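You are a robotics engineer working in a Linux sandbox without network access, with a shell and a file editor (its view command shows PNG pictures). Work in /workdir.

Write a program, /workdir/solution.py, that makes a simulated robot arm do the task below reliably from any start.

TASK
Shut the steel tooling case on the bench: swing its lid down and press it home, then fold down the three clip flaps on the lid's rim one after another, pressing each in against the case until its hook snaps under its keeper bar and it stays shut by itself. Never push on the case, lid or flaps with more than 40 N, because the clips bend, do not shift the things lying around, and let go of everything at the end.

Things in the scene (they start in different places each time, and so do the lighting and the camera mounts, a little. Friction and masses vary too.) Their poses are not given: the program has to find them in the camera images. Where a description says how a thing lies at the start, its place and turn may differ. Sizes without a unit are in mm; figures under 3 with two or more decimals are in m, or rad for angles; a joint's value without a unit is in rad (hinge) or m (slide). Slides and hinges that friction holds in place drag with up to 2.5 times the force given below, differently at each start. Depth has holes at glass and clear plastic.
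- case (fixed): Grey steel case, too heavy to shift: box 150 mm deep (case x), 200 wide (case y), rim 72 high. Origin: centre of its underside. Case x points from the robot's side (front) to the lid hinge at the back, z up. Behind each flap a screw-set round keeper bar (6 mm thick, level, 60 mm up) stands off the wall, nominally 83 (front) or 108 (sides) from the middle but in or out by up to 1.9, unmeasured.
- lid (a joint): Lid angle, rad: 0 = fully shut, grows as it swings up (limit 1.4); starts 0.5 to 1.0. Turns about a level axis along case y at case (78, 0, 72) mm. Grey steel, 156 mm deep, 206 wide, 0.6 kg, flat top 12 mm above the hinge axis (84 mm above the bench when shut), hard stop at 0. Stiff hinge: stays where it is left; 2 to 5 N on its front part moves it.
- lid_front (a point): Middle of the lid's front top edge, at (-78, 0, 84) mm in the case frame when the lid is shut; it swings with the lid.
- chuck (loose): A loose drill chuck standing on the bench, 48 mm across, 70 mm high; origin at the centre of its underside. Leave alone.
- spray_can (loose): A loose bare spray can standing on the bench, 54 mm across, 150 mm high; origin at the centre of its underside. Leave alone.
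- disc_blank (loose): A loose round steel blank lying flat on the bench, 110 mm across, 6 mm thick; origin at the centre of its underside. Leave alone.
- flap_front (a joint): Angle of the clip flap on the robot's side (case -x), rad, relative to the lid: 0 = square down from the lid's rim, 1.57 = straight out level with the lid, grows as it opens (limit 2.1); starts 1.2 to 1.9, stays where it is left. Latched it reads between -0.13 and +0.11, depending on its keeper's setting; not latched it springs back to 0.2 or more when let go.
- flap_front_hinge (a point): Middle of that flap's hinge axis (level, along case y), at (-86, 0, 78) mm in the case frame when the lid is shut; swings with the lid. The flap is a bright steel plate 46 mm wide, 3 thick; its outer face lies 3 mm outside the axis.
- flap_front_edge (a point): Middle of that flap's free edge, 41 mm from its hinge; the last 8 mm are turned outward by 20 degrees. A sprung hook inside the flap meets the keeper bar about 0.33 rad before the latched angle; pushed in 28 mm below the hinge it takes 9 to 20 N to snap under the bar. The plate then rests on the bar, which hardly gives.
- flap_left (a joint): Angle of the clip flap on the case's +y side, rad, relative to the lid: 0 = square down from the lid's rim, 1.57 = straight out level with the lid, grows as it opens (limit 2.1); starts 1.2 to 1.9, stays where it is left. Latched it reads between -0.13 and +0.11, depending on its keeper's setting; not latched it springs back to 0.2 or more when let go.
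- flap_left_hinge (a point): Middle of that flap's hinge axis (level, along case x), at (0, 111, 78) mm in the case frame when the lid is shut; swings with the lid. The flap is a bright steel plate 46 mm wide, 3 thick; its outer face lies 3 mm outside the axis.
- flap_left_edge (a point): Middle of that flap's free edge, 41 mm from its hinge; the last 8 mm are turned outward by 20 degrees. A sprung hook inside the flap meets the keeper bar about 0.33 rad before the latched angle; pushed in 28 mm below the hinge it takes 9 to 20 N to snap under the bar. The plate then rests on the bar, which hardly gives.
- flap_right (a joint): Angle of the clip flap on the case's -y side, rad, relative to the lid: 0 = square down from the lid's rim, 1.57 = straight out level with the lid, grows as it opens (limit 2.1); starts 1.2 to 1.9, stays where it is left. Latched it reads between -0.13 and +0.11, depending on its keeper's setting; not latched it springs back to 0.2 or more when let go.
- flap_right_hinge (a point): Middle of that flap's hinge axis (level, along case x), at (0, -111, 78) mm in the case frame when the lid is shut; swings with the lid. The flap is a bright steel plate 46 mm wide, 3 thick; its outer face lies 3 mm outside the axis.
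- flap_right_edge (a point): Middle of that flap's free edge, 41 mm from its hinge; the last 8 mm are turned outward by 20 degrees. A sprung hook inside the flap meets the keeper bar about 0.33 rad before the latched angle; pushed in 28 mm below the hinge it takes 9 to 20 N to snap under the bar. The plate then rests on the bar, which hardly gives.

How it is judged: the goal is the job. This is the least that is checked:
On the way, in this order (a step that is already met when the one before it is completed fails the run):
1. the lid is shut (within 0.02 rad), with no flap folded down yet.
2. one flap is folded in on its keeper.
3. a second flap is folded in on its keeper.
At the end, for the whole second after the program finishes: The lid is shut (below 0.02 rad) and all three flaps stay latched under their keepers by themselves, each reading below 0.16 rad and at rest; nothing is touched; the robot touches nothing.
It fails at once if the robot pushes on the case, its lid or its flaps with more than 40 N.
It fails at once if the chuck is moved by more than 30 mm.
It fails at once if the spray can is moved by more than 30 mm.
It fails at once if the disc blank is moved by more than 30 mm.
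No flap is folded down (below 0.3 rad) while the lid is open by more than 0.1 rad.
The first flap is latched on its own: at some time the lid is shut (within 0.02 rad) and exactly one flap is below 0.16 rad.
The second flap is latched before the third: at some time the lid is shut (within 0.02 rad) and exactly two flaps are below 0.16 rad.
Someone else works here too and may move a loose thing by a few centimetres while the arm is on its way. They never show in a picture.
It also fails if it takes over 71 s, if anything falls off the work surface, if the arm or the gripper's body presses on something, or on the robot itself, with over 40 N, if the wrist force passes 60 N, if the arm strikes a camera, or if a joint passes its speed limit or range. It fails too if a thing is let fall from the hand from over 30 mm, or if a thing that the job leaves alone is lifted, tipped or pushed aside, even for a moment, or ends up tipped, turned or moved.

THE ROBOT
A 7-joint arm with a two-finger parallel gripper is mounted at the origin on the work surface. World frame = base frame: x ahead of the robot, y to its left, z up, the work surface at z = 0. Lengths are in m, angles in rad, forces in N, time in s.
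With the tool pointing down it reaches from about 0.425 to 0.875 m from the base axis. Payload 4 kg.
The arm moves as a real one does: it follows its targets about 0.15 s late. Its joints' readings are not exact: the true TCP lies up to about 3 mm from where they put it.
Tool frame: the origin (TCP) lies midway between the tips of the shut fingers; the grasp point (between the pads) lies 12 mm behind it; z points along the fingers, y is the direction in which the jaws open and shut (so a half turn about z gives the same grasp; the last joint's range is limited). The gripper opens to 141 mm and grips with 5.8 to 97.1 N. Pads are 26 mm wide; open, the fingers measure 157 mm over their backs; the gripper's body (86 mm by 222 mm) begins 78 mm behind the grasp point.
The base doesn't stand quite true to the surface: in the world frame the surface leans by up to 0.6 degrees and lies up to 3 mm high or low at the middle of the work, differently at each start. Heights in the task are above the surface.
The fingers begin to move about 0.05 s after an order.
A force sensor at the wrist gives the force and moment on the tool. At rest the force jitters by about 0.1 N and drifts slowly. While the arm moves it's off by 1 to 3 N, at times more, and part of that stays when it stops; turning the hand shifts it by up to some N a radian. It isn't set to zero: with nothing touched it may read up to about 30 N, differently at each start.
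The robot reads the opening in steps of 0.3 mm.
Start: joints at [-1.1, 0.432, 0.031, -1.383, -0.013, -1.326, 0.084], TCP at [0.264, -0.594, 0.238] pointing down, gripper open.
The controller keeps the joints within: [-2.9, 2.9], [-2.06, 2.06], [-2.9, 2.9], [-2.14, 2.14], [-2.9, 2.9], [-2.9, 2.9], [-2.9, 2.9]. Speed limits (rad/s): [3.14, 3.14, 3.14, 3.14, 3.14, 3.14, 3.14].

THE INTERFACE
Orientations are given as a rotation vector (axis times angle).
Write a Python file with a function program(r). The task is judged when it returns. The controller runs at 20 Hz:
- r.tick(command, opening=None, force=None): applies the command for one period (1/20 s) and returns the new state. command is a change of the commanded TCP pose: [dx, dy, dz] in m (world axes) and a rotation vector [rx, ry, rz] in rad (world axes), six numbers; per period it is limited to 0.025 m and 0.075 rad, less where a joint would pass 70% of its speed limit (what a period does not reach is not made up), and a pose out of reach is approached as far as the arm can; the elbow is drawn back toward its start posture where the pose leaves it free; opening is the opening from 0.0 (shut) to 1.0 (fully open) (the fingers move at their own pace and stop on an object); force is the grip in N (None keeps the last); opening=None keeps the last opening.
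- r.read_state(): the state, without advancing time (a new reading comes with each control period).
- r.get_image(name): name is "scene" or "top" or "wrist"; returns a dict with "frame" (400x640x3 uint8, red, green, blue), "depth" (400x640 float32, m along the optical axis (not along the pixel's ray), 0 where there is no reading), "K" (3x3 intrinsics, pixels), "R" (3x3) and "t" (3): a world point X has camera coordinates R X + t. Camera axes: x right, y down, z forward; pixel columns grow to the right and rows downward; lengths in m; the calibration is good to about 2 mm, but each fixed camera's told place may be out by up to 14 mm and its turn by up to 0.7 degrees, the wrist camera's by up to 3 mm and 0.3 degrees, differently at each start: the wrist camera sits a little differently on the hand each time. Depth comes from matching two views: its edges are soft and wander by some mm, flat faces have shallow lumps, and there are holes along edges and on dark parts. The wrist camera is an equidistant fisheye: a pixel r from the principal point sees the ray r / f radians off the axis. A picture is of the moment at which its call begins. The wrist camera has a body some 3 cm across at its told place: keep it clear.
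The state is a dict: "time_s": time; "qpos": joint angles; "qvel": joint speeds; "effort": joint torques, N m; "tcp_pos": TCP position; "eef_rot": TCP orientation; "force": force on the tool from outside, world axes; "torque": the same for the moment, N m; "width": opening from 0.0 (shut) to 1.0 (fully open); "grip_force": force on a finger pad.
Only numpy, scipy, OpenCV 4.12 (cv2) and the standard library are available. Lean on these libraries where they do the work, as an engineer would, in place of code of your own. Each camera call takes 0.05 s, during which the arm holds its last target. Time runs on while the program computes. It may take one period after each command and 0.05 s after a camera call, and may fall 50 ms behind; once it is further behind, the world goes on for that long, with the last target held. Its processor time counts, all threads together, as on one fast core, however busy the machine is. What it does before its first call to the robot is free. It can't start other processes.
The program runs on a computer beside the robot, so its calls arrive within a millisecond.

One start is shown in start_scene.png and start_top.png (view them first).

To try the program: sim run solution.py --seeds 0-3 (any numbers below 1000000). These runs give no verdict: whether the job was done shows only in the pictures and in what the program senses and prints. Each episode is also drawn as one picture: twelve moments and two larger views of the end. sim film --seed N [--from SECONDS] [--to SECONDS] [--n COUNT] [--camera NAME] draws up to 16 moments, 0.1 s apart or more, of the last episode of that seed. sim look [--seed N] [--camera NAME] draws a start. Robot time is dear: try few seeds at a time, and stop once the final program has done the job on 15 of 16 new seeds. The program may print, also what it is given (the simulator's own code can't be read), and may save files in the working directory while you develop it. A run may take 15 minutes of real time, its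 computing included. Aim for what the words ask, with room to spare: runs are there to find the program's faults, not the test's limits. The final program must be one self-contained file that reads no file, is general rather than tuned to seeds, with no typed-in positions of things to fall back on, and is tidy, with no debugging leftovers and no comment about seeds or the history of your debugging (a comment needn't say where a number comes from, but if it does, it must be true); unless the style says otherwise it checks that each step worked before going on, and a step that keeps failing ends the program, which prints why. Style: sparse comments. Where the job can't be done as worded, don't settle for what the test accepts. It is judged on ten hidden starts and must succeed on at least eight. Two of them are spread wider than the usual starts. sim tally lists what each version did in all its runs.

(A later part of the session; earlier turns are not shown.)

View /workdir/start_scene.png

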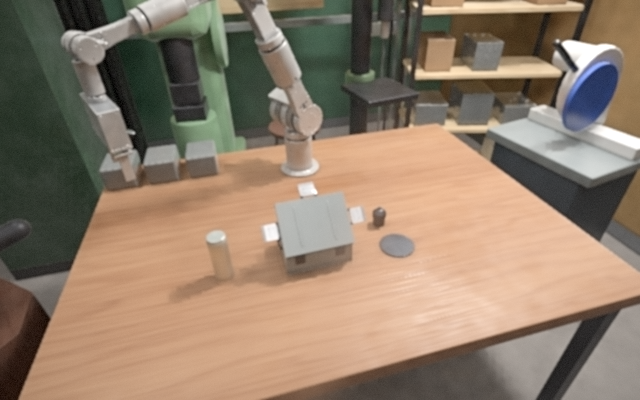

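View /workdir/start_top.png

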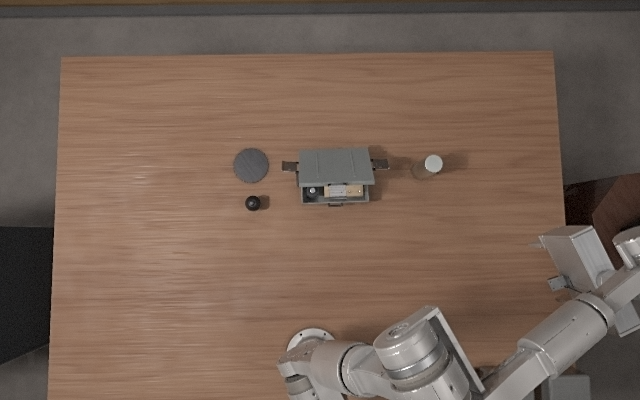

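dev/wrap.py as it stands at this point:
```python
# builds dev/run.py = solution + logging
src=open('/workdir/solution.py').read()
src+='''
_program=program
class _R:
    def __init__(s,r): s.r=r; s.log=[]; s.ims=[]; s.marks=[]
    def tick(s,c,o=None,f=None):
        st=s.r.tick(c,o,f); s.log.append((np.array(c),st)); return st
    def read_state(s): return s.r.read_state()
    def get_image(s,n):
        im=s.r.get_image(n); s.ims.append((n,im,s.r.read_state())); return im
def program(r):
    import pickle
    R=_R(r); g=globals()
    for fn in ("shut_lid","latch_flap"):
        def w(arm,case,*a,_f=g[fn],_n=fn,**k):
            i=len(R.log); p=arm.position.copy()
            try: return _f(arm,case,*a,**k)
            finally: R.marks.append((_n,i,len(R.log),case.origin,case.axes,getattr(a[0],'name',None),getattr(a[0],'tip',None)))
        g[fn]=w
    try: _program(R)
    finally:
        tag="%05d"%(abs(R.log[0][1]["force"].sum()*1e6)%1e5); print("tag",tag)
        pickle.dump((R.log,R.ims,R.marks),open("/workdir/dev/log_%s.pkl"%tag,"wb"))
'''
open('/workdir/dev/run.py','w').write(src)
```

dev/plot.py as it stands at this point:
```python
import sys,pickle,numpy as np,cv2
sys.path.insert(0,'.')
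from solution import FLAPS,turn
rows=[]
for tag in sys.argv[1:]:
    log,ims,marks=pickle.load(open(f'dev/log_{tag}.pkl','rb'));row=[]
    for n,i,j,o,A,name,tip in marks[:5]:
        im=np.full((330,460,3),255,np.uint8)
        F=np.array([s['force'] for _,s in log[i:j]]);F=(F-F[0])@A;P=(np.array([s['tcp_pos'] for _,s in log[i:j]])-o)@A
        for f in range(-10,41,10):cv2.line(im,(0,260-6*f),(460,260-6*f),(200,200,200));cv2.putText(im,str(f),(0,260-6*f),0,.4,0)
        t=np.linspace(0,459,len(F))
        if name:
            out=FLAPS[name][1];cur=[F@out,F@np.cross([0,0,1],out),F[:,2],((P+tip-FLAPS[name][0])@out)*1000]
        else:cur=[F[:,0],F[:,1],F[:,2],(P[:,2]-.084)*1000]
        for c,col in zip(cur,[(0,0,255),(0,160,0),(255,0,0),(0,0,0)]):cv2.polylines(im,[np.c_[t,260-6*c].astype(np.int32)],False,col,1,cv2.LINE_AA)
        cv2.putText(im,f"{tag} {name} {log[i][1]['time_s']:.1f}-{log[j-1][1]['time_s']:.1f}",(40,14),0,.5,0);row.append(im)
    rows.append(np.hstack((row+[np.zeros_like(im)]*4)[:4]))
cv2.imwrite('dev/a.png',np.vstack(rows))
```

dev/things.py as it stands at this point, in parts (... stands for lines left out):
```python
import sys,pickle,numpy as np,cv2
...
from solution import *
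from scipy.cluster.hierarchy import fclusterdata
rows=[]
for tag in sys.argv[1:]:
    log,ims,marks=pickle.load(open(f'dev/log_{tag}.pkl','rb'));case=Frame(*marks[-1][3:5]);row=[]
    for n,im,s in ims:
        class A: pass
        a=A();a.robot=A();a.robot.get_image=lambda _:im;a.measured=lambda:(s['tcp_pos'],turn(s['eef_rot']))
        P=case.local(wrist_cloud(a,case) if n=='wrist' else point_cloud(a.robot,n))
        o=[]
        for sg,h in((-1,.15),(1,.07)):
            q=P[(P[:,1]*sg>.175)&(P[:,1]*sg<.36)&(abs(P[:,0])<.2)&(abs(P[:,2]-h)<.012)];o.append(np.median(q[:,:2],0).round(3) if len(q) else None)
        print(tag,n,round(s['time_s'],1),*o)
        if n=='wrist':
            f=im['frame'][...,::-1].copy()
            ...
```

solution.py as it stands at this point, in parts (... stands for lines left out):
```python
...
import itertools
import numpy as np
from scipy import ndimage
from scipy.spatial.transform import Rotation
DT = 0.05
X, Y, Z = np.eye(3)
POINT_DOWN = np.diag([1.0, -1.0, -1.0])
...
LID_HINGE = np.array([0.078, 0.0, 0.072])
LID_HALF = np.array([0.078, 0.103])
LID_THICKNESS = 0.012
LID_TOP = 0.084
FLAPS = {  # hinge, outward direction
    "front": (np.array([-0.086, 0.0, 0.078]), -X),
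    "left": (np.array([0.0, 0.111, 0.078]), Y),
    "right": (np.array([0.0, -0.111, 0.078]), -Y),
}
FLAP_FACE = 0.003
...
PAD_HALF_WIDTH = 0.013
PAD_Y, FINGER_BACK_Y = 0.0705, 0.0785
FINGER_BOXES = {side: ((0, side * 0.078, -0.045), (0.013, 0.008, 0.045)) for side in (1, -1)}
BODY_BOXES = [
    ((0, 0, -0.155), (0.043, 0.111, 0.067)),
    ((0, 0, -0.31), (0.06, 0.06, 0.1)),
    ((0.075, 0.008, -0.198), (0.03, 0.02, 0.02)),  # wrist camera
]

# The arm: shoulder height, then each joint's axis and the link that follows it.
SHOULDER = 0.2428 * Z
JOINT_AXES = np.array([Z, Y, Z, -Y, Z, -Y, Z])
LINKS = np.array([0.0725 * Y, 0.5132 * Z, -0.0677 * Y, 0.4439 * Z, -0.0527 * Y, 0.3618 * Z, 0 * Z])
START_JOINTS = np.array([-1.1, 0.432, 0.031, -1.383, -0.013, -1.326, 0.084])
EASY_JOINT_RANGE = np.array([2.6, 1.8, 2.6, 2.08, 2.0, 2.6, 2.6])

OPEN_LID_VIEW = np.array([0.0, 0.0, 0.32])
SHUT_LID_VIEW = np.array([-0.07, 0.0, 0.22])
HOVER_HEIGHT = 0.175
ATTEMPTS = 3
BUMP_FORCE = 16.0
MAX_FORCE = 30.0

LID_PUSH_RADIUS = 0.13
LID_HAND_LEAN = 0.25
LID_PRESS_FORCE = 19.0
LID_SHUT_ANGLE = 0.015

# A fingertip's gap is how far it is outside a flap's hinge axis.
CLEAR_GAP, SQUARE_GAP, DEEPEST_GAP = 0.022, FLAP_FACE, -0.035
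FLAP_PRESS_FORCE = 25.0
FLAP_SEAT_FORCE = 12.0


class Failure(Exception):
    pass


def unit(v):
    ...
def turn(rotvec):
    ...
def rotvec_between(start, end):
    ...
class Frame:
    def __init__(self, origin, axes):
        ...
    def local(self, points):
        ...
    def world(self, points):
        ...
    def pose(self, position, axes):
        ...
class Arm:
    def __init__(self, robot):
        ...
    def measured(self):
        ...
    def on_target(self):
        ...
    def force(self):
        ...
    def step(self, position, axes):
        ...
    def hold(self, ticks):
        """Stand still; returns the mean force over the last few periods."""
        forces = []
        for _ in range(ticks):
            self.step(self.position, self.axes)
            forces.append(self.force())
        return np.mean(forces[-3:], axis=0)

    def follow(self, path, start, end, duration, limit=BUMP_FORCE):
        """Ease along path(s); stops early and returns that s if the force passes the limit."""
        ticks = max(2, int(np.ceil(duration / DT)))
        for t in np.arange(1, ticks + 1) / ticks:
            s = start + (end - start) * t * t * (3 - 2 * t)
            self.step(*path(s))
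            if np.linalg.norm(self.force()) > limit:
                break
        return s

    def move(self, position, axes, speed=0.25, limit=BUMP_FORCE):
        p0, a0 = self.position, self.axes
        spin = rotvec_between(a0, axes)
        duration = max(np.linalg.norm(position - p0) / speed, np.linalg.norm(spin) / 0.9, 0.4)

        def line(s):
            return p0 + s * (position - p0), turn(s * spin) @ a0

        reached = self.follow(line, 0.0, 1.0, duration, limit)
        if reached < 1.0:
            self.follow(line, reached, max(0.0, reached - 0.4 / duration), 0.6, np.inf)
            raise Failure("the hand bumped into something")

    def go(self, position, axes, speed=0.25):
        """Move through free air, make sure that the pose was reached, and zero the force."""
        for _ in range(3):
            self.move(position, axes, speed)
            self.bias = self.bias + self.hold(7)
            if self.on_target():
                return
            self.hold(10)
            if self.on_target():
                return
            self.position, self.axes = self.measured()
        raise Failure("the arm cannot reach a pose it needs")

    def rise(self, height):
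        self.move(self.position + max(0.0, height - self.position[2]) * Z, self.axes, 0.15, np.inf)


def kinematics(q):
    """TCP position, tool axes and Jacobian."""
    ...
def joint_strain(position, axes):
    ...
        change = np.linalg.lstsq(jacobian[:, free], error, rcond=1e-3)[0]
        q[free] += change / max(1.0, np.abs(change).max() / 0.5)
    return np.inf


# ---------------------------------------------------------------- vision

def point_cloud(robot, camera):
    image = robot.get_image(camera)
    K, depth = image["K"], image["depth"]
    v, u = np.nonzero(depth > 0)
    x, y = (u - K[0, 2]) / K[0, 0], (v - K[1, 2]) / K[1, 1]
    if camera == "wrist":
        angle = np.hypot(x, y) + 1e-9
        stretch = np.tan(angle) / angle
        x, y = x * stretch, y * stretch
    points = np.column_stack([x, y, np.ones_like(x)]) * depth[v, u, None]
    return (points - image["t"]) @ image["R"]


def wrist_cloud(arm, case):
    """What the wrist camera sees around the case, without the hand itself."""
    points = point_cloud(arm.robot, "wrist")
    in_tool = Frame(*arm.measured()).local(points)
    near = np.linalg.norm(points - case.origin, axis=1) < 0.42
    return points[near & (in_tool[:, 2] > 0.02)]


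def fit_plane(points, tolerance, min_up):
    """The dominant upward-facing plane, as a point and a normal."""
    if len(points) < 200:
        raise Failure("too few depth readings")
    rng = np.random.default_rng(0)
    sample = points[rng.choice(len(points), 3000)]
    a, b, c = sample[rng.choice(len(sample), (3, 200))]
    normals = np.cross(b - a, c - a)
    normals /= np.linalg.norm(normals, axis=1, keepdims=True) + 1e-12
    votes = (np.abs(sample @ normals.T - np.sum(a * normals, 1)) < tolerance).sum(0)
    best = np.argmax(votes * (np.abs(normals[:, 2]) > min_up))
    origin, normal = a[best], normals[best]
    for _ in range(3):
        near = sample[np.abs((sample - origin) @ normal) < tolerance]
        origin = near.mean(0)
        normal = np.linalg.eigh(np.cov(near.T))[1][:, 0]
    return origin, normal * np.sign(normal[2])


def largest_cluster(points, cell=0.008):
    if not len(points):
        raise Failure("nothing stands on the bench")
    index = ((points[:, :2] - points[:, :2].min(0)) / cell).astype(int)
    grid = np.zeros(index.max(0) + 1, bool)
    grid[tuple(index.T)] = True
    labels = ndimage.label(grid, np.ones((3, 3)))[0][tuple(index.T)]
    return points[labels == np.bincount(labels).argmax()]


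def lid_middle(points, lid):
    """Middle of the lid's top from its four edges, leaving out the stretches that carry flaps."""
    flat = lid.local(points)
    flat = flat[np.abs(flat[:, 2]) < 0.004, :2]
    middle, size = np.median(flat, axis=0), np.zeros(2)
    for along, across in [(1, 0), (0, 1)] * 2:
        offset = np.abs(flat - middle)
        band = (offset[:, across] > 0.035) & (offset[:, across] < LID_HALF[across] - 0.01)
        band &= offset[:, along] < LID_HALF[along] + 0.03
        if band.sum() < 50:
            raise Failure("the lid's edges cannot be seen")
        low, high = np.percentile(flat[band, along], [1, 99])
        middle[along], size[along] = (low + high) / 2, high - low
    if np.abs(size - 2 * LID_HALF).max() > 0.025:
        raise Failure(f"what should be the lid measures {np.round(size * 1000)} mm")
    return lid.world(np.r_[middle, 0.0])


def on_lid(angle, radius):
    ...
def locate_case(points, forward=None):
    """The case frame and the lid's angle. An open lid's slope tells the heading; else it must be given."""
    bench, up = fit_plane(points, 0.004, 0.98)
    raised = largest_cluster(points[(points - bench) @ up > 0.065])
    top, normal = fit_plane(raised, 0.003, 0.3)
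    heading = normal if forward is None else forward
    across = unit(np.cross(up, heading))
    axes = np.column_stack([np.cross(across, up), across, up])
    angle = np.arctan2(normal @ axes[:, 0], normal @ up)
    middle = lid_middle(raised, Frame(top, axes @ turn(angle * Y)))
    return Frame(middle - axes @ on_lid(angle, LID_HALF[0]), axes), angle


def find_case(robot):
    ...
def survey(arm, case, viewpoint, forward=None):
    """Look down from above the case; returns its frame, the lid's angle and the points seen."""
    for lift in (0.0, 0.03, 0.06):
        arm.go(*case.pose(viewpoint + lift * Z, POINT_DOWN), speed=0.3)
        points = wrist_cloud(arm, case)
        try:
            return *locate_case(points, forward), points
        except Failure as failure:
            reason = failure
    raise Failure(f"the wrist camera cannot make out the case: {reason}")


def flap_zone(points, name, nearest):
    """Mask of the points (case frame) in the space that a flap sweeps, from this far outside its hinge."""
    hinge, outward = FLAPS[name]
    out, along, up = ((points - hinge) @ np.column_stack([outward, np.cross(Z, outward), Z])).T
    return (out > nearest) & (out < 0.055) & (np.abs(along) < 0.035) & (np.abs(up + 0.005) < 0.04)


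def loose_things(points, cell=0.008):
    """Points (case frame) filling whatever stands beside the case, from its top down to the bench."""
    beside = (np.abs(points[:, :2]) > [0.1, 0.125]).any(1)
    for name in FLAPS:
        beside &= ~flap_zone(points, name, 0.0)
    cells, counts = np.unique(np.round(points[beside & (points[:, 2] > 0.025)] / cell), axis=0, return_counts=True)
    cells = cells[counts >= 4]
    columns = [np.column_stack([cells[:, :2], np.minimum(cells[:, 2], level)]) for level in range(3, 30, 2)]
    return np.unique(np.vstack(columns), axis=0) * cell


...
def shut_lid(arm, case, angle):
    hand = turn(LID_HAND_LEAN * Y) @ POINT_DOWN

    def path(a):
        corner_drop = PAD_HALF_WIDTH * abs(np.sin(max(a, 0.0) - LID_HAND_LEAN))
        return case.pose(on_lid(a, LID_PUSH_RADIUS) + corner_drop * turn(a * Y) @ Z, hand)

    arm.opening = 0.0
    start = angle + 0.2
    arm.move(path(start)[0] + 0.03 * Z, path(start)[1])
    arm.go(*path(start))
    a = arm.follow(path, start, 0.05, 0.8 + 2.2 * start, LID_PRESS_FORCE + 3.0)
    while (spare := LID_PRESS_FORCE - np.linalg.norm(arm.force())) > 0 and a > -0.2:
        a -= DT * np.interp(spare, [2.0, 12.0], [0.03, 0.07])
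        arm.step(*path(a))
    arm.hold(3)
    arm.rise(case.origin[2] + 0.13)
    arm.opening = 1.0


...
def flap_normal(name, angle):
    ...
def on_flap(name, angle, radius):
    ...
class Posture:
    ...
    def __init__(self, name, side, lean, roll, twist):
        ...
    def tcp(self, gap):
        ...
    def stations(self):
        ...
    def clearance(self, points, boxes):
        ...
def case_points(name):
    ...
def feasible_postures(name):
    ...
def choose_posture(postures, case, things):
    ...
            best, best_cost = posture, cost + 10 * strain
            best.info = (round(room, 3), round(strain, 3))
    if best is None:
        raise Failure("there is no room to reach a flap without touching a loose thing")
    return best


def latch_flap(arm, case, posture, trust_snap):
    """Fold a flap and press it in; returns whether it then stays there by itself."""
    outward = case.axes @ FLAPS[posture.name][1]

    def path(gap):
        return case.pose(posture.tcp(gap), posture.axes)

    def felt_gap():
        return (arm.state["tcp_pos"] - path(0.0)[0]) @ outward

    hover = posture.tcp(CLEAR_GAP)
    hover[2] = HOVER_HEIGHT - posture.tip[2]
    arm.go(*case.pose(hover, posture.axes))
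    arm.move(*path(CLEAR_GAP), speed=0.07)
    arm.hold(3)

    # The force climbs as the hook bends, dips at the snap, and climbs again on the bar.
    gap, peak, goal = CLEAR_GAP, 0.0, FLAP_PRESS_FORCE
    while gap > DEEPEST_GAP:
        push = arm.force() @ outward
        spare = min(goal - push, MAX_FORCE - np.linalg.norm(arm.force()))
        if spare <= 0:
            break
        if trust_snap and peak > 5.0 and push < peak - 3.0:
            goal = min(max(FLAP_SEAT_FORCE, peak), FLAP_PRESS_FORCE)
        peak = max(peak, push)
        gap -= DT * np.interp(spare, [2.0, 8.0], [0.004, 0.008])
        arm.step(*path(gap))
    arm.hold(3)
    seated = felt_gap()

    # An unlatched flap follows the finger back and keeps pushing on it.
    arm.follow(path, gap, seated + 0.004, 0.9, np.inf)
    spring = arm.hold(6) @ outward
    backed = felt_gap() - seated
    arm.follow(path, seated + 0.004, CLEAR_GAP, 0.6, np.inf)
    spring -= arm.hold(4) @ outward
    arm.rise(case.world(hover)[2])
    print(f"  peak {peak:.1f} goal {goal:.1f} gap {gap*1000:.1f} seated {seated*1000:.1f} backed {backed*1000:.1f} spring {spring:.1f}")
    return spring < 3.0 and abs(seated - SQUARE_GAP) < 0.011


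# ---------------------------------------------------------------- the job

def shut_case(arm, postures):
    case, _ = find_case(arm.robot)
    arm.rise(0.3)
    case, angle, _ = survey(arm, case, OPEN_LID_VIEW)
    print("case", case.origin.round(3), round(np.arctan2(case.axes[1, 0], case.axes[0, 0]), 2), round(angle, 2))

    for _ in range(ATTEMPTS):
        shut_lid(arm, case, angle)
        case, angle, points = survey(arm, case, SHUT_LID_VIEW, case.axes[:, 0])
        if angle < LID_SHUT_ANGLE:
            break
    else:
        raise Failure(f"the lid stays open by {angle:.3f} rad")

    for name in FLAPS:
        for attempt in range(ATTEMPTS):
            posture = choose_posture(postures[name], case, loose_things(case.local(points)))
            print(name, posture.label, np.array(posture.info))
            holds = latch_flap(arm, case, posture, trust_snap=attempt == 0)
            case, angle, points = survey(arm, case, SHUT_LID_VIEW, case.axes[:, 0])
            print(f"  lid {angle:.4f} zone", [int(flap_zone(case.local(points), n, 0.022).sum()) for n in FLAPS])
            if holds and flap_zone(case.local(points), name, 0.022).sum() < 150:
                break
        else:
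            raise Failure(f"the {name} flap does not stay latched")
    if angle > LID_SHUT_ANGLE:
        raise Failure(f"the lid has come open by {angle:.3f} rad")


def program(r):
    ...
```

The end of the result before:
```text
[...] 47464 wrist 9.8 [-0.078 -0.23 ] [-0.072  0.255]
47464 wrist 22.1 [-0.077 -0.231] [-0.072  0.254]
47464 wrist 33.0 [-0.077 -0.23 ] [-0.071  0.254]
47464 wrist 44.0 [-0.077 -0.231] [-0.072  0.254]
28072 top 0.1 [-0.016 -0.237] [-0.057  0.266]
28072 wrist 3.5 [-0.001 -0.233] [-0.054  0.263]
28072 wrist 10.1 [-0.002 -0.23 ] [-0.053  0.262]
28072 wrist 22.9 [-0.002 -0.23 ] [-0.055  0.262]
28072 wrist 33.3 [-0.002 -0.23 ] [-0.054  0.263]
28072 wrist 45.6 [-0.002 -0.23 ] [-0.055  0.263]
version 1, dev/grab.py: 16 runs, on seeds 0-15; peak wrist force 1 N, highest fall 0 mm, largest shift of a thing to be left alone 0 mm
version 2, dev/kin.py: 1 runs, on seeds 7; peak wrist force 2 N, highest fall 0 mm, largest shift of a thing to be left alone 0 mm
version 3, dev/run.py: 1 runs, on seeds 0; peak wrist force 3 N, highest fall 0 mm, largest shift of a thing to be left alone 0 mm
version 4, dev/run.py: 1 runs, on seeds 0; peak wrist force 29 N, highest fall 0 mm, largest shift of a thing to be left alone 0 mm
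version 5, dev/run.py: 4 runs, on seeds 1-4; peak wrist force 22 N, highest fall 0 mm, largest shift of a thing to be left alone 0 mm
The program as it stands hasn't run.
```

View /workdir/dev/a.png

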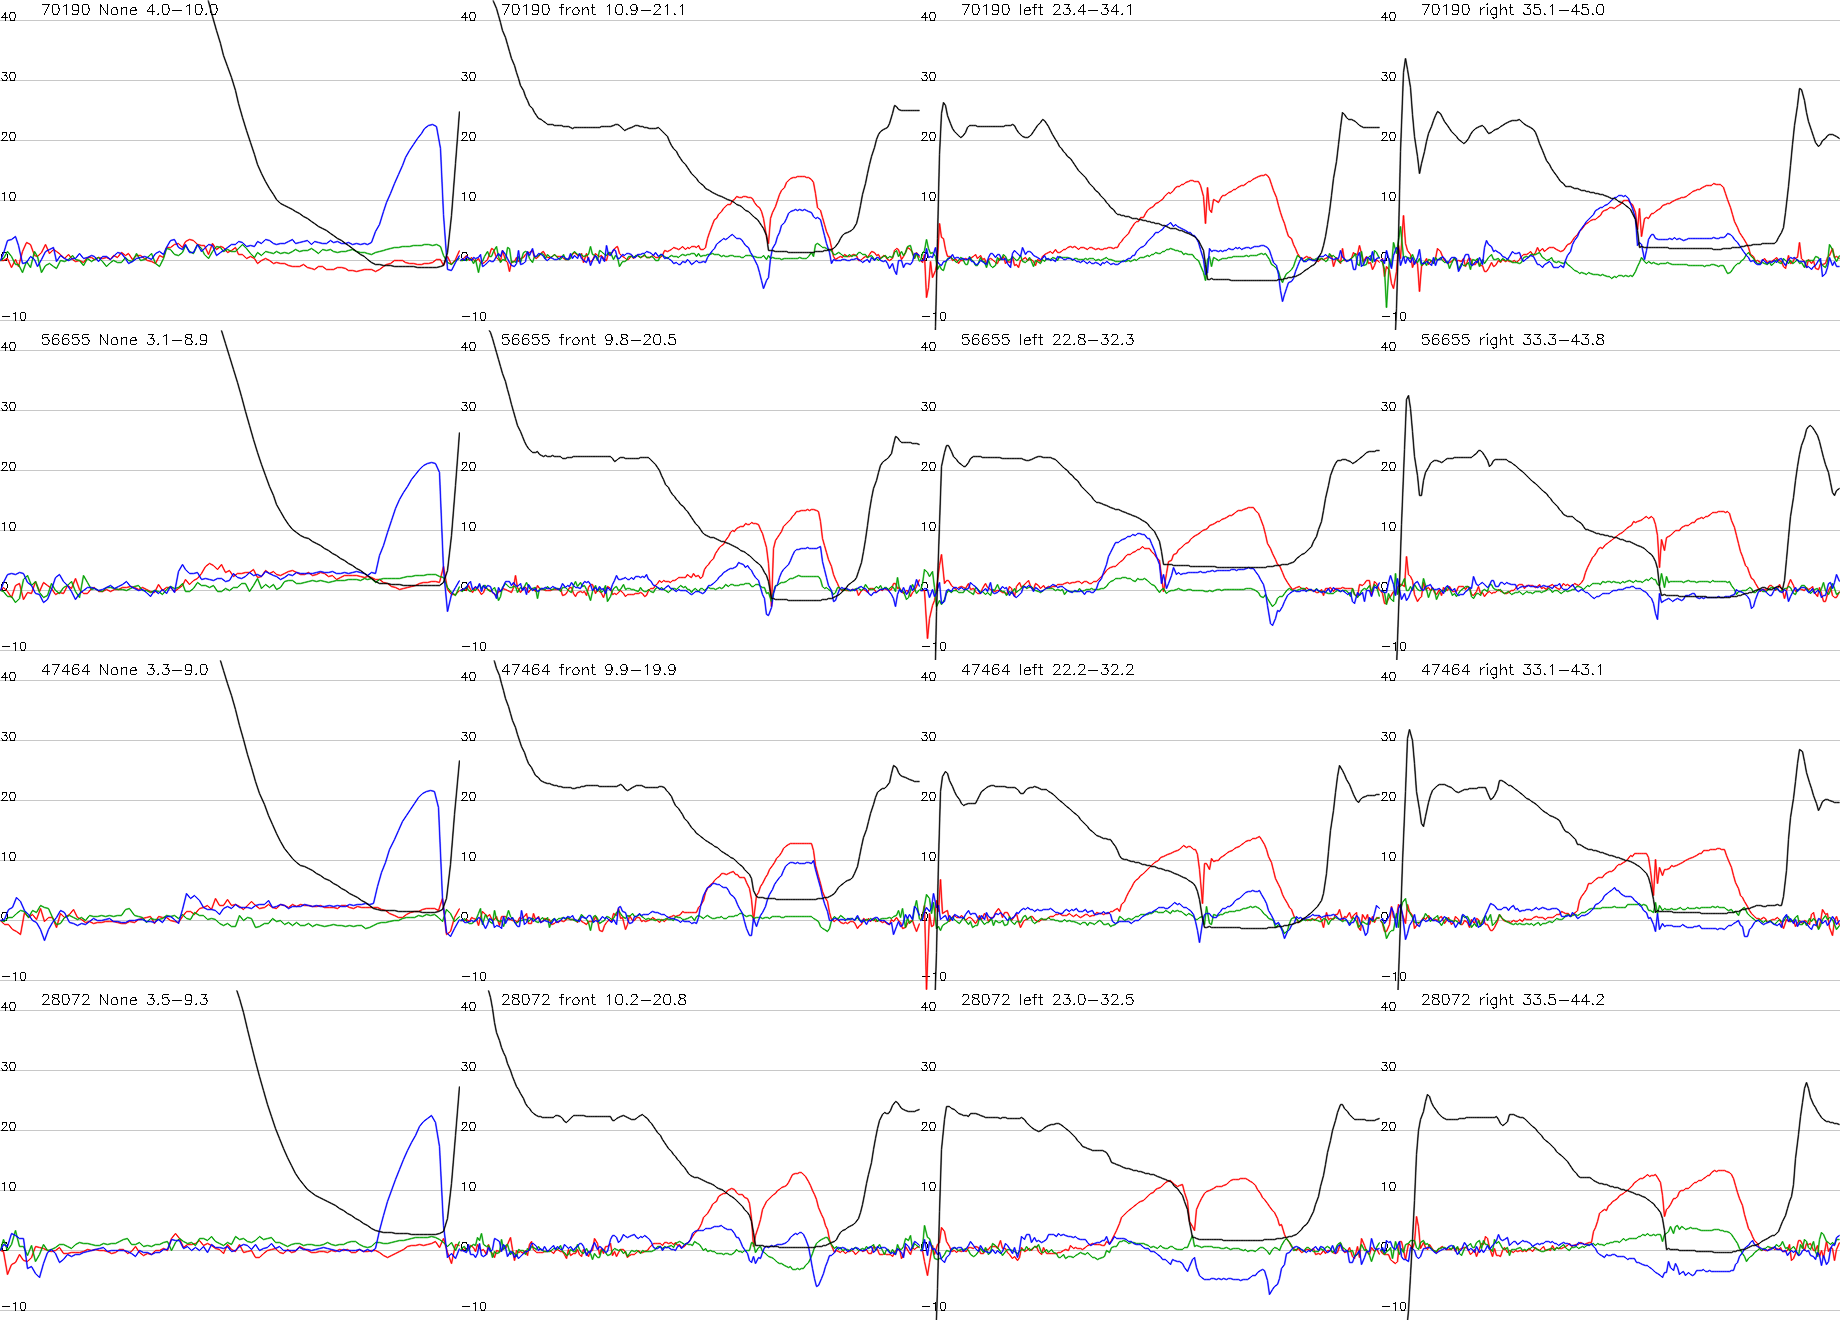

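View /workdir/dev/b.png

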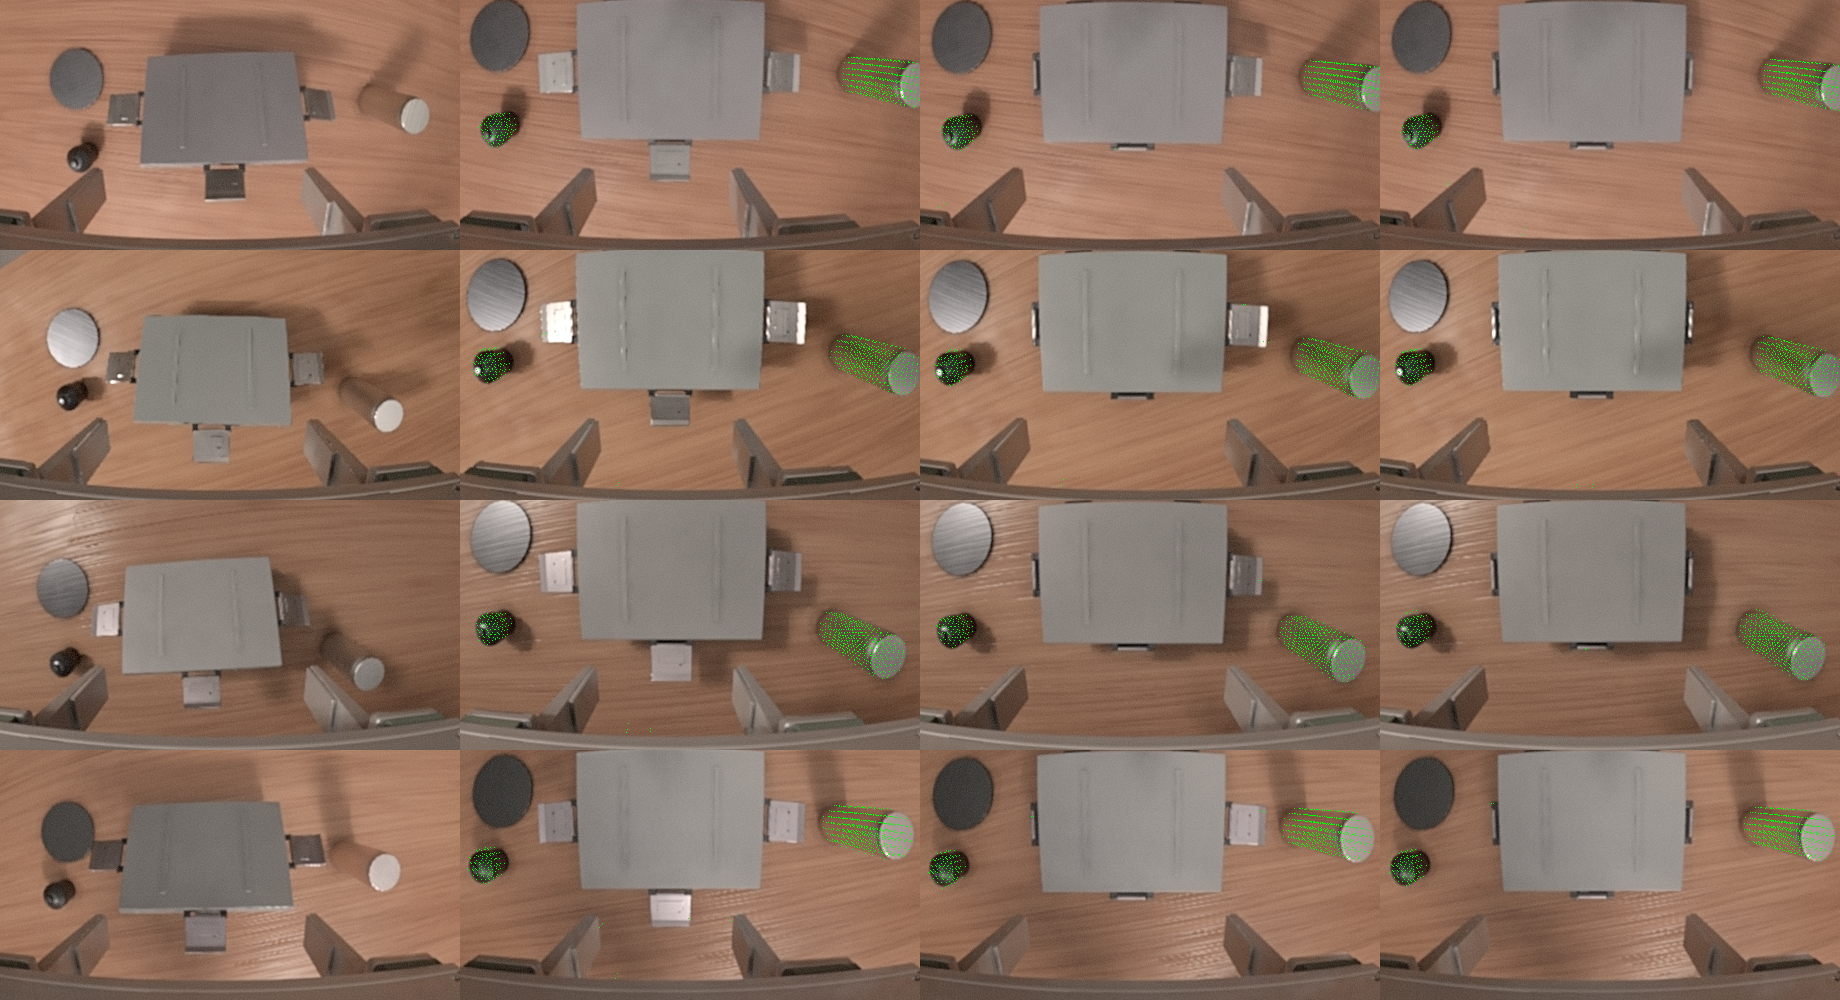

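```bash
cd /workdir; python3 - <<'E'
s=open('solution.py').read()
def rep(a,b):
    global s
    assert s.count(a)==1,a
    s=s.replace(a,b)
def between(a,b,new):
    global s
    i=s.index(a);j=s.index(b,i) if b else len(s);s=s[:i]+new+s[j:]
rep("BUMP_FORCE = 16.0","BUMP_FORCE = 18.0")
rep("self.axes, 0.15, np.inf)","self.axes, 0.1, np.inf)")
between("def point_cloud","def fit_plane",'''def point_cloud(robot, camera):
    image = robot.get_image(camera)
    K, depth = image["K"], image["depth"]
    valid = depth > 0
    if camera == "wrist":
        valid &= ~ndimage.maximum_filter(valid & (depth < HAND_DEPTH), 9)
    v, u = np.nonzero(valid)
    x, y = (u - K[0, 2]) / K[0, 0], (v - K[1, 2]) / K[1, 1]
    if camera == "wrist":
        angle = np.hypot(x, y) + 1e-9
        stretch = np.tan(angle) / angle
        x, y = x * stretch, y * stretch
    points = np.column_stack([x, y, np.ones_like(x)]) * depth[v, u, None]
    return (points - image["t"]) @ image["R"]


''')
rep('''        points = wrist_cloud(arm, case)
''','''        points = point_cloud(arm.robot, "wrist")
        points = points[np.linalg.norm(points - case.origin, axis=1) < 0.42]
''')
rep("# The arm: shoulder","HAND_DEPTH = 0.225  # whatever the wrist camera sees nearer than this is the hand\n\n# The arm: shoulder")
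between("def largest_cluster","def lid_middle",'''def cluster_sizes(cells):
    """For each integer grid cell, how many of the given cells belong to its connected cluster."""
    index = tuple((cells - cells.min(0)).astype(int).T)
    grid = np.zeros([axis.max() + 1 for axis in index], bool)
    grid[index] = True
    labels = ndimage.label(grid, np.ones([3] * grid.ndim))[0][index]
    return np.bincount(labels)[labels]


''')
rep('''    raised = largest_cluster(points[(points - bench) @ up > 0.065])
    top, normal''','''    raised = points[(points - bench) @ up > 0.065]
    if not len(raised):
        raise Failure("nothing stands on the bench")
    sizes = cluster_sizes(np.round(raised[:, :2] / CELL))
    raised = raised[sizes == sizes.max()]
    top, normal''')
rep("def loose_things(points, cell=0.008):","def loose_things(points):")
rep("0.025)] / cell), axis=0, return_counts=True)\n    cells = cells[counts >= 4]\n","0.025)] / CELL), axis=0, return_counts=True)\n    cells = cells[counts >= 4]\n    if len(cells):\n        cells = cells[cluster_sizes(cells) >= 20]\n")
rep("axis=0) * cell","axis=0) * CELL")
rep("HOVER_HEIGHT = 0.175\n","HOVER_HEIGHT = 0.175\nCELL = 0.008\n")
between("    seated = felt_gap()","# ---------------------------------------------------------------- the job",'''    seated, pressed = felt_gap(), arm.force() @ outward

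    # A latched flap stays behind as the finger eases off; an unlatched one follows it.
    while arm.force() @ outward > 0.3 * pressed and gap < CLEAR_GAP:
        gap += DT * 0.012
        arm.step(*path(gap))
    spring_back = felt_gap() - seated
    arm.follow(path, gap, CLEAR_GAP, 0.8, np.inf)
    arm.hold(2)
    arm.rise(case.world(hover)[2])
    print(f"  peak {peak:.1f} goal {goal:.1f} pressed {pressed:.1f} seated {seated*1000:.1f} spring {spring_back*1000:.1f}")
    return pressed > 5.0 and spring_back < 0.002 and abs(seated - SQUARE_GAP) < 0.011


''')
open('solution.py','w').write(s)
s=open('dev/things.py').read()
s=s.replace("wrist_cloud(a,case) if n=='wrist' else point_cloud(a.robot,n))","point_cloud(a.robot,n));P=P[np.linalg.norm(P,axis=1)<.42]")
open('dev/things.py','w').write(s)
E
python3 - <<'E'
import pickle,numpy as np
from solution import *
for tag in "70190 56655 47464 28072".split():
    log,ims,marks=pickle.load(open(f'/workdir/dev/log_{tag}.pkl','rb'));case=Frame(*marks[-1][3:5])
    for n,im,s in ims[1:]:
        class A: get_image=lambda s,_:im
        P=case.local(point_cloud(A(),n));P=P[np.linalg.norm(P,axis=1)<.42];T=loose_things(P)
        print(tag,len(T),'min|y|',abs(T[:,1]).min().round(3),'top',T[:,2].max(),'lid depth',np.percentile(im['depth'][60:200,200:400][im['depth'][60:200,200:400]>0],.5).round(3),'finger',np.percentile(im['depth'][232:240,195:203],[50,90]).round(3))
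E
python3 dev/wrap.py; sed 's/gap, peak, goal = CLEAR_GAP, 0.0, FLAP_PRESS_FORCE/gap, peak, goal = CLEAR_GAP, 0.0, (6.5 if trust_snap and posture.name!="front" else FLAP_PRESS_FORCE)/' dev/run.py > dev/weak.py; sim run dev/weak.py --seeds 5
```

```text
70190 793 min|y| 0.128 top 0.152 lid depth 0.373 finger [0.198 0.208]
70190 585 min|y| 0.224 top 0.152 lid depth 0.305 finger [0.448 0.449]
70190 578 min|y| 0.224 top 0.152 lid depth 0.305 finger [0.199 0.207]
70190 578 min|y| 0.224 top 0.152 lid depth 0.306 finger [0.199 0.206]
70190 583 min|y| 0.224 top 0.152 lid depth 0.306 finger [0.2   0.208]
56655 752 min|y| 0.128 top 0.152 lid depth 0.402 finger [0.198 0.201]
56655 565 min|y| 0.224 top 0.152 lid depth 0.305 finger [0.448 0.449]
56655 585 min|y| 0.232 top 0.152 lid depth 0.305 finger [0.197 0.2  ]
56655 581 min|y| 0.232 top 0.152 lid depth 0.306 finger [0.197 0.201]
56655 576 min|y| 0.232 top 0.152 lid depth 0.306 finger [0.197 0.2  ]
47464 639 min|y| 0.128 top 0.152 lid depth 0.398 finger [0.194 0.201]
47464 566 min|y| 0.208 top 0.152 lid depth 0.304 finger [0.448 0.45 ]
47464 578 min|y| 0.208 top 0.152 lid depth 0.305 finger [0.194 0.199]
47464 571 min|y| 0.208 top 0.152 lid depth 0.306 finger [0.195 0.2  ]
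47464 579 min|y| 0.208 top 0.152 lid depth 0.306 finger [0.194 0.199]
28072 855 min|y| 0.128 top 0.152 lid depth 0.361 finger [0.195 0.201]
28072 577 min|y| 0.208 top 0.152 lid depth 0.305 finger [0.449 0.451]
28072 588 min|y| 0.208 top 0.152 lid depth 0.305 finger [0.195 0.2  ]
28072 570 min|y| 0.208 top 0.152 lid depth 0.306 finger [0.195 0.201]
28072 582 min|y| 0.208 top 0.152 lid depth 0.306 finger [0.195 0.2  ]
seed 5: ran (42.13 s, 0.33 s of it while the program computed)
  peaks (forces smoothed over 0.04 s; joint_speed as a share of its limit): {'wrist_N': 22.5, 'joint_speed': 0.55}
  printed:
    case [ 0.54   0.019 -0.001] 0.02 0.94
    front finger +1, lean 0.2, roll -0.45, twist 0.6 [0.127 0.   ]
      peak 11.8 goal 12.0 pressed 12.7 seated 5.5 spring 1.1
      lid -0.0002 zone [0, 630, 514]
    left finger -1, lean 0.36, roll 0.0, twist 0.0 [0.073 0.   ]
      peak 6.3 goal 6.5 pressed 6.9 seated 6.3 spring 0.3
      lid -0.0000 zone [0, 0, 495]
    right finger +1, lean 0.36, roll 0.0, twist 0.0 [0.031 0.   ]
      peak 6.1 goal 6.5 pressed 7.1 seated 8.9 spring 0.4
      lid -0.0004 zone [0, 0, 0]
    The lid is shut and all three flaps are latched.
    tag 42490
seed 5 drawn, picture: /workdir/pics/film_24_5.png
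1 run
```

```bash
cd /workdir; python3 dev/plot.py 42490; python3 - <<'E'
import pickle,cv2,numpy as np
log,ims,m=pickle.load(open('dev/log_42490.pkl','rb'))
cv2.imwrite('dev/b.png',cv2.resize(ims[-1][1]['frame'][40:240,180:470,::-1],None,fx=4,fy=4,interpolation=cv2.INTER_CUBIC))
from solution import *
for n,i,j,o,A,name,tip in m[2:3]:
    out=FLAPS[name][1];c=np.cumsum([l[0][:3] for l in log],0)+kinematics(START_JOINTS)[0]
    for k in range(i+75,j-15,2):
        s=log[k][1];print(round(s['time_s'],2),'cmd %.1f act %.1f'%tuple((((p-o)@A+tip-FLAPS[name][0])@out)*1000 for p in(c[k],s['tcp_pos'])),'z %.1f'%(((s['tcp_pos']-o)@A+tip)[2]*1000),((s['force']-log[i+50][1]['force'])@A).round(1))
E
```

View /workdir/dev/a.png

View /workdir/dev/b.png

```text
25.46 cmd 13.9 act 16.2 z 50.4 [-0.5  2.6  6.9]
25.56 cmd 13.4 act 15.9 z 50.1 [-0.9  3.1  8.2]
25.66 cmd 12.9 act 15.5 z 49.9 [-0.9  3.3  9.2]
25.76 cmd 12.4 act 15.1 z 49.6 [-1.7  3.2 10.1]
25.86 cmd 11.8 act 14.7 z 49.4 [-1.6  3.4 10.7]
25.96 cmd 11.3 act 14.2 z 49.1 [-1.9  3.3 10.5]
26.06 cmd 10.8 act 13.9 z 48.9 [-1.9  3.6 10.2]
26.16 cmd 10.4 act 13.6 z 48.8 [-1.9  4.   9.6]
26.26 cmd 9.9 act 13.3 z 48.7 [-1.4  4.1  8.9]
26.36 cmd 9.4 act 13.0 z 48.5 [-1.1  4.3  8. ]
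26.46 cmd 9.0 act 12.6 z 48.4 [-0.6  4.3  6.9]
26.56 cmd 8.6 act 12.3 z 48.2 [-0.4  4.3  6.2]
26.66 cmd 8.1 act 11.8 z 48.1 [-0.   4.2  5.3]
26.76 cmd 7.6 act 11.2 z 47.9 [0.3 3.6 3.7]
26.86 cmd 7.1 act 10.4 z 47.7 [1.  3.3 1.7]
26.96 cmd 6.6 act 8.2 z 47.3 [ 1.4  0.6 -1.5]
27.06 cmd 5.9 act 6.6 z 47.0 [ 1.4  0.7 -2. ]
27.16 cmd 5.3 act 6.6 z 47.0 [ 0.7  1.6 -1.8]
27.26 cmd 4.7 act 6.5 z 46.9 [ 0.4  3.1 -1.8]
27.36 cmd 4.2 act 6.4 z 46.9 [ 0.3  4.6 -2.5]
27.46 cmd 3.8 act 6.4 z 46.9 [-0.2  5.4 -2.7]
27.56 cmd 3.4 act 6.3 z 46.9 [-0.5  5.8 -2.9]
27.66 cmd 3.0 act 6.3 z 46.8 [-0.5  6.2 -2.9]
27.76 cmd 2.6 act 6.3 z 46.8 [-0.5  6.6 -3. ]
27.86 cmd 2.2 act 6.3 z 46.8 [-0.5  7.  -3.2]
27.96 cmd 2.2 act 6.3 z 46.7 [-0.5  7.4 -3.3]
28.06 cmd 2.8 act 6.2 z 46.7 [-0.6  7.4 -3.8]
28.16 cmd 4.0 act 6.3 z 46.7 [-0.1  7.  -2.1]
28.26 cmd 5.2 act 6.3 z 46.7 [ 0.6  6.1 -1. ]
28.36 cmd 6.4 act 6.4 z 46.8 [0.8 4.7 0.7]
28.46 cmd 7.6 act 6.4 z 46.8 [0.9 3.7 0.4]
28.56 cmd 8.8 act 6.5 z 47.0 [ 0.7  2.7 -0.6]
28.66 cmd 9.5 act 6.7 z 47.1 [ 0.9  1.  -1.9]
28.76 cmd 10.5 act 6.9 z 47.3 [-0.  -0.2 -1.8]
28.86 cmd 12.3 act 8.1 z 47.4 [ 0.4 -0.2 -1.9]
28.96 cmd 14.5 act 10.0 z 47.7 [ 0.3 -0.6 -2.1]
29.06 cmd 16.9 act 12.1 z 48.7 [ 0.9 -0.4 -2.8]
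29.16 cmd 19.1 act 14.2 z 49.8 [-0.1 -0.2 -2.4]
29.26 cmd 20.8 act 16.4 z 50.9 [ 0.5  0.  -1.9]
29.36 cmd 21.9 act 18.9 z 51.7 [-0.3 -0.3 -1.8]
29.46 cmd 22.0 act 20.6 z 52.5 [ 0.3 -0.1 -1.7]
29.56 cmd 22.0 act 21.5 z 53.4 [ 0.8 -0.3 -1.8]
29.66 cmd 22.0 act 21.9 z 54.3 [ 0.4 -0.2 -2.8]
29.76 cmd 22.1 act 22.1 z 57.7 [-0.1  0.  -2.9]
29.86 cmd 22.1 act 22.3 z 64.7 [ 0.2 -0.5 -2.6]
29.96 cmd 22.2 act 22.5 z 74.8 [ 2.1  0.1 -2.3]
```

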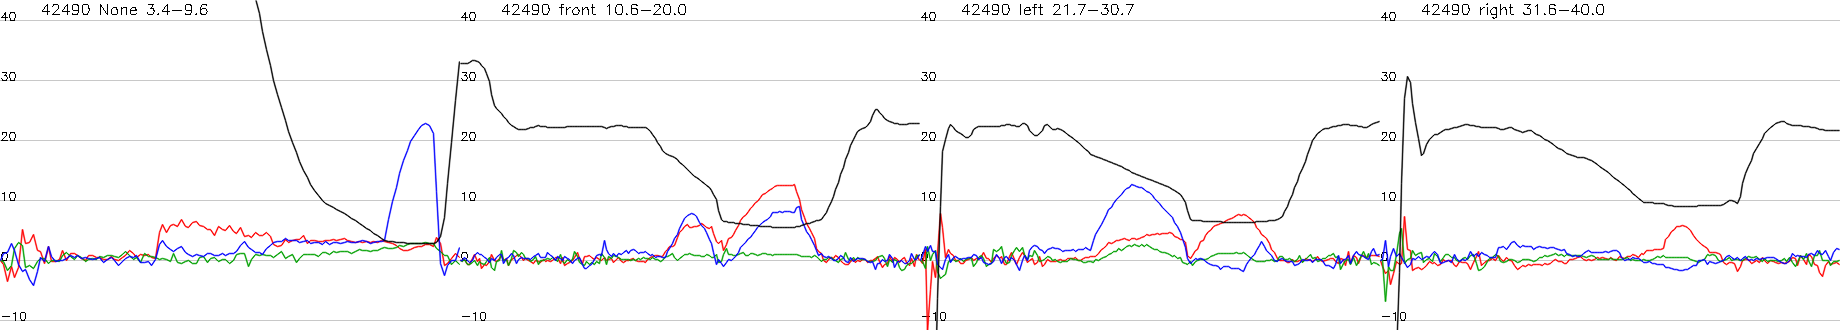

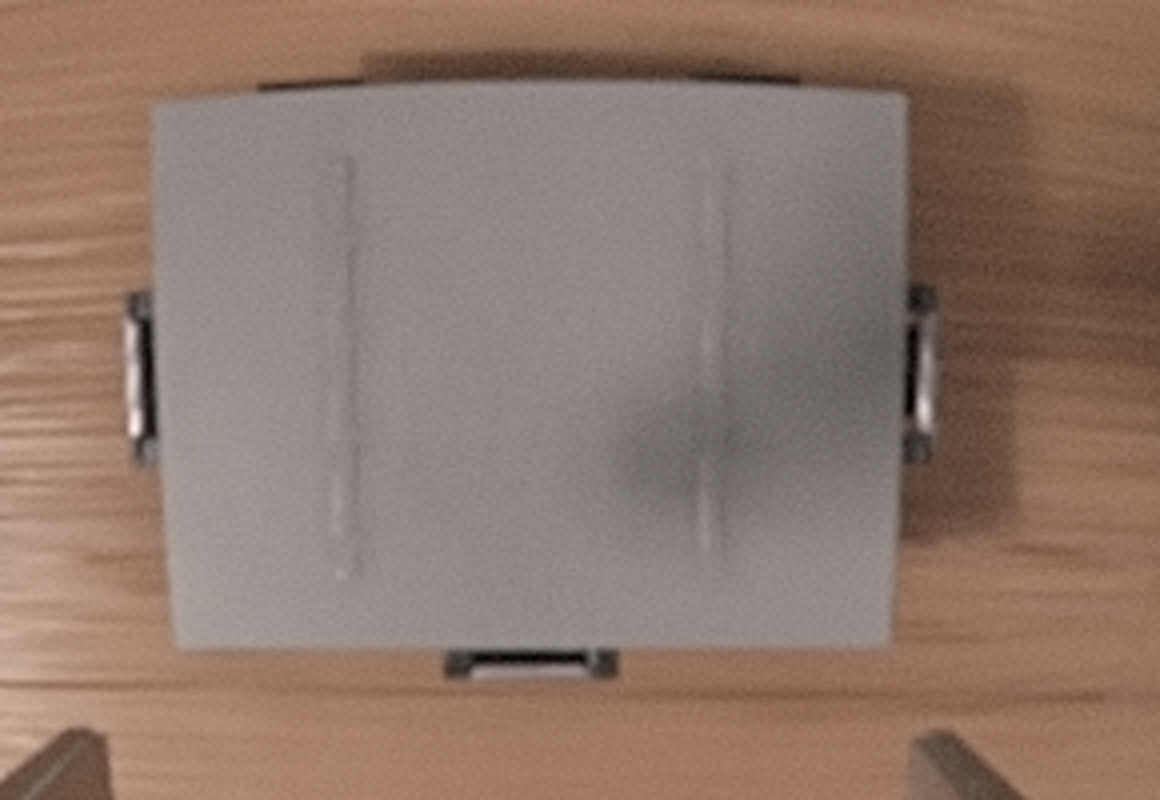

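```bash
cd /workdir; python3 - <<'E'
s=open('solution.py').read()
def rep(a,b):
    global s
    assert s.count(a)==1,a
    s=s.replace(a,b)
def between(a,b,new):
    global s
    i=s.index(a);j=s.index(b,i) if b else len(s);s=s[:i]+new+s[j:]
rep("t * t * (3 - 2 * t)","t ** 3 * (10 - 15 * t + 6 * t * t)")
rep("np.linalg.norm(spin) / 0.9, 0.4)","np.linalg.norm(spin) / 0.75, 0.5)")
rep(", POINT_DOWN), speed=0.3)",", POINT_DOWN))")
rep("def go(self, position, axes, speed=0.25):","def go(self, position, axes):")
rep("self.move(position, axes, speed)","self.move(position, axes)")
rep('''    def rise(self''','''    def wait_for_fingers(self):
        for _ in range(60):
            if abs(self.state["width"] - self.opening) < 0.02:
                return
            self.hold(1)
        raise Failure("the fingers do not reach their opening")

    def rise(self''')
rep("    arm.go(*path(start))\n","    arm.wait_for_fingers()\n    arm.go(*path(start))\n")
rep("FLAP_PRESS_FORCE = 25.0\nFLAP_SEAT_FORCE = 12.0\n","HOOK_TOUCH_FORCE = 5.0\nHOOK_MAX_FORCE = 21.0\nSNAP_TRAVEL = 0.006\nFLAP_SEAT_FORCE = 14.0\nFLAP_PRESS_FORCE = 24.0\n")
rep("def latch_flap(arm, case, posture, trust_snap):","def latch_flap(arm, case, posture):")
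rep(", trust_snap=attempt == 0)",")")
rep("for attempt in range","for _ in range")
between("    arm.move(*path(CLEAR_GAP)","    # A latched flap",'''    arm.wait_for_fingers()
    arm.move(*path(CLEAR_GAP), speed=0.07)
    arm.hold(3)

    # The force climbs on the hook, dips as the flap snaps forward, and climbs again on the bar.
    gap, hook_gap, peak, snapped = CLEAR_GAP, None, 0.0, False
    while gap > DEEPEST_GAP:
        total = np.linalg.norm(arm.force())
        peak = max(peak, total)
        if hook_gap is None:
            if total > HOOK_TOUCH_FORCE and arm.force() @ outward > 2.0:
                hook_gap, peak = felt_gap(), total
        elif total < peak - 3.0 and hook_gap - felt_gap() > SNAP_TRAVEL:
            snapped = True
        goal = FLAP_SEAT_FORCE if snapped else FLAP_PRESS_FORCE
        spare = min(goal - arm.force() @ outward, MAX_FORCE - total)
        if spare <= 0:
            break
        gap -= DT * np.interp(spare, [2.0, 8.0], [0.004, 0.008])
        arm.step(*path(gap))
    pressed = arm.hold(3) @ outward
    seated = felt_gap()

''')
between('    print(f"  peak',"# ---------------------------------------------------------------- the job",'''    print(f"  snapped {snapped} travel {(hook_gap-seated)*1000:.1f} pressed {pressed:.1f} seated {seated*1000:.1f} spring {spring_back*1000:.1f}")
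    past_hook = snapped or pressed > HOOK_MAX_FORCE
    return past_hook and spring_back < 0.003 and abs(seated - SQUARE_GAP) < 0.012


''')
open('solution.py','w').write(s)
E
python3 dev/wrap.py; sed 's/goal = FLAP_SEAT_FORCE if snapped else FLAP_PRESS_FORCE/goal = 6.5 if posture.name=="right" and arm.state["time_s"]<45 else FLAP_SEAT_FORCE if snapped else FLAP_PRESS_FORCE/' dev/run.py > dev/weak.py; sim run dev/weak.py --seeds 5;  sim run dev/run.py --seeds 6-9
```

```text
seed 5: ran (56.83 s, 0.38 s of it while the program computed)
  peaks (forces smoothed over 0.04 s; joint_speed as a share of its limit): {'wrist_N': 22.23, 'joint_speed': 0.54}
  printed:
    case [ 0.54   0.019 -0.001] 0.02 0.94
    front finger +1, lean 0.2, roll -0.45, twist 0.6 [0.127 0.   ]
      snapped True travel 11.6 pressed 14.9 seated 5.0 spring 1.0
      lid -0.0000 zone [0, 630, 478]
    left finger -1, lean 0.36, roll 0.0, twist 0.0 [0.073 0.   ]
      snapped True travel 10.8 pressed 14.5 seated 6.1 spring 0.5
      lid -0.0003 zone [0, 0, 472]
    right finger +1, lean 0.36, roll 0.0, twist 0.0 [0.031 0.   ]
      snapped False travel 0.3 pressed 7.2 seated 8.6 spring 0.3
      lid -0.0007 zone [0, 0, 0]
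    right finger +1, lean 0.36, roll 0.0, twist 0.0 [0.028 0.   ]
      snapped True travel 12.0 pressed 14.5 seated -2.9 spring 0.4
      lid -0.0002 zone [0, 0, 0]
    The lid is shut and all three flaps are latched.
    tag 39925
seed 5 drawn, picture: /workdir/pics/film_25_5.png
1 run
seed 6: ran (50.24 s, 0.24 s of it while the program computed)
  peaks (forces smoothed over 0.04 s; joint_speed as a share of its limit): {'wrist_N': 25.11, 'joint_speed': 0.57}
  printed:
    case [ 0.586 -0.036  0.006] 0.3 0.57
    front finger +1, lean 0.36, roll 0.0, twist 0.0 [0.178 0.001]
      snapped True travel 9.7 pressed 14.9 seated -2.3 spring 0.3
      lid -0.0008 zone [0, 562, 590]
    left finger -1, lean 0.36, roll 0.0, twist 0.0 [0.07 0.  ]
      snapped True travel 10.1 pressed 15.1 seated -0.6 spring 0.4
      lid -0.0001 zone [0, 0, 553]
    right finger +1, lean 0.36, roll 0.0, twist 0.0 [0.033 0.   ]
      snapped True travel 10.0 pressed 14.3 seated -1.1 spring 0.7
      lid -0.0008 zone [0, 0, 0]
    The lid is shut and all three flaps are latched.
    tag 22255
seed 7: ran (49.34 s, 0.34 s of it while the program computed)
  peaks (forces smoothed over 0.04 s; joint_speed as a share of its limit): {'wrist_N': 23.18, 'joint_speed': 0.68}
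  printed:
    case [0.475 0.169 0.006] -0.3 0.81
    front finger -1, lean 0.36, roll 0.45, twist 0.0 [0.142 0.   ]
      snapped True travel 10.7 pressed 14.8 seated 1.3 spring 0.6
      lid -0.0001 zone [0, 607, 569]
    left finger -1, lean 0.36, roll 0.0, twist 0.0 [0.075 0.   ]
      snapped True travel 10.9 pressed 14.2 seated 1.2 spring 0.5
      lid -0.0003 zone [0, 0, 536]
    right finger +1, lean 0.36, roll -0.15, twist 0.0 [0.035 0.   ]
      snapped True travel 9.5 pressed 14.7 seated 0.7 spring 0.5
      lid -0.0004 zone [0, 0, 0]
    The lid is shut and all three flaps are latched.
    tag 72645
seed 8: ran (49.2 s, 0.45 s of it while the program computed)
  peaks (forces smoothed over 0.04 s; joint_speed as a share of its limit): {'wrist_N': 23.3, 'joint_speed': 0.61}
  printed:
    case [0.481 0.073 0.004] 0.18 0.8
    front finger +1, lean 0.2, roll -0.6, twist 0.3 [0.085 0.007]
      snapped True travel 10.2 pressed 14.7 seated -2.2 spring 0.9
      lid 0.0006 zone [0, 593, 534]
    left finger -1, lean 0.36, roll 0.0, twist 0.0 [0.075 0.   ]
      snapped True travel 10.6 pressed 14.7 seated 1.6 spring 0.5
      lid 0.0001 zone [0, 0, 505]
    right finger +1, lean 0.36, roll 0.0, twist 0.0 [0.031 0.   ]
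      snapped True travel 9.8 pressed 14.7 seated 2.4 spring 0.5
      lid 0.0006 zone [0, 0, 0]
    The lid is shut and all three flaps are latched.
    tag 67646
seed 9: ran (50.93 s, 0.33 s of it while the program computed)
  peaks (forces smoothed over 0.04 s; joint_speed as a share of its limit): {'wrist_N': 21.84, 'joint_speed': 0.47}
  printed:
    case [ 0.518 -0.159  0.003] -0.27 0.96
    front finger +1, lean 0.28, roll -0.45, twist 0.3 [0.079 0.   ]
      snapped True travel 10.9 pressed 14.7 seated -0.7 spring 0.9
      lid -0.0000 zone [0, 558, 621]
    left finger -1, lean 0.36, roll 0.0, twist 0.0 [0.078 0.   ]
      snapped True travel 10.5 pressed 14.5 seated 2.8 spring 0.5
      lid -0.0003 zone [0, 0, 625]
    right finger +1, lean 0.2, roll 0.0, twist -0.9 [0.028 0.   ]
      snapped True travel 10.4 pressed 14.5 seated -2.3 spring 0.4
      lid -0.0013 zone [0, 0, 0]
    The lid is shut and all three flaps are latched.
    tag 64232
seed 6 drawn, picture: /workdir/pics/film_29_6.png
seed 7 drawn, picture: /workdir/pics/film_29_7.png
seed 8 drawn, picture: /workdir/pics/film_29_8.png
seed 9 drawn, picture: /workdir/pics/film_29_9.png
4 run
```

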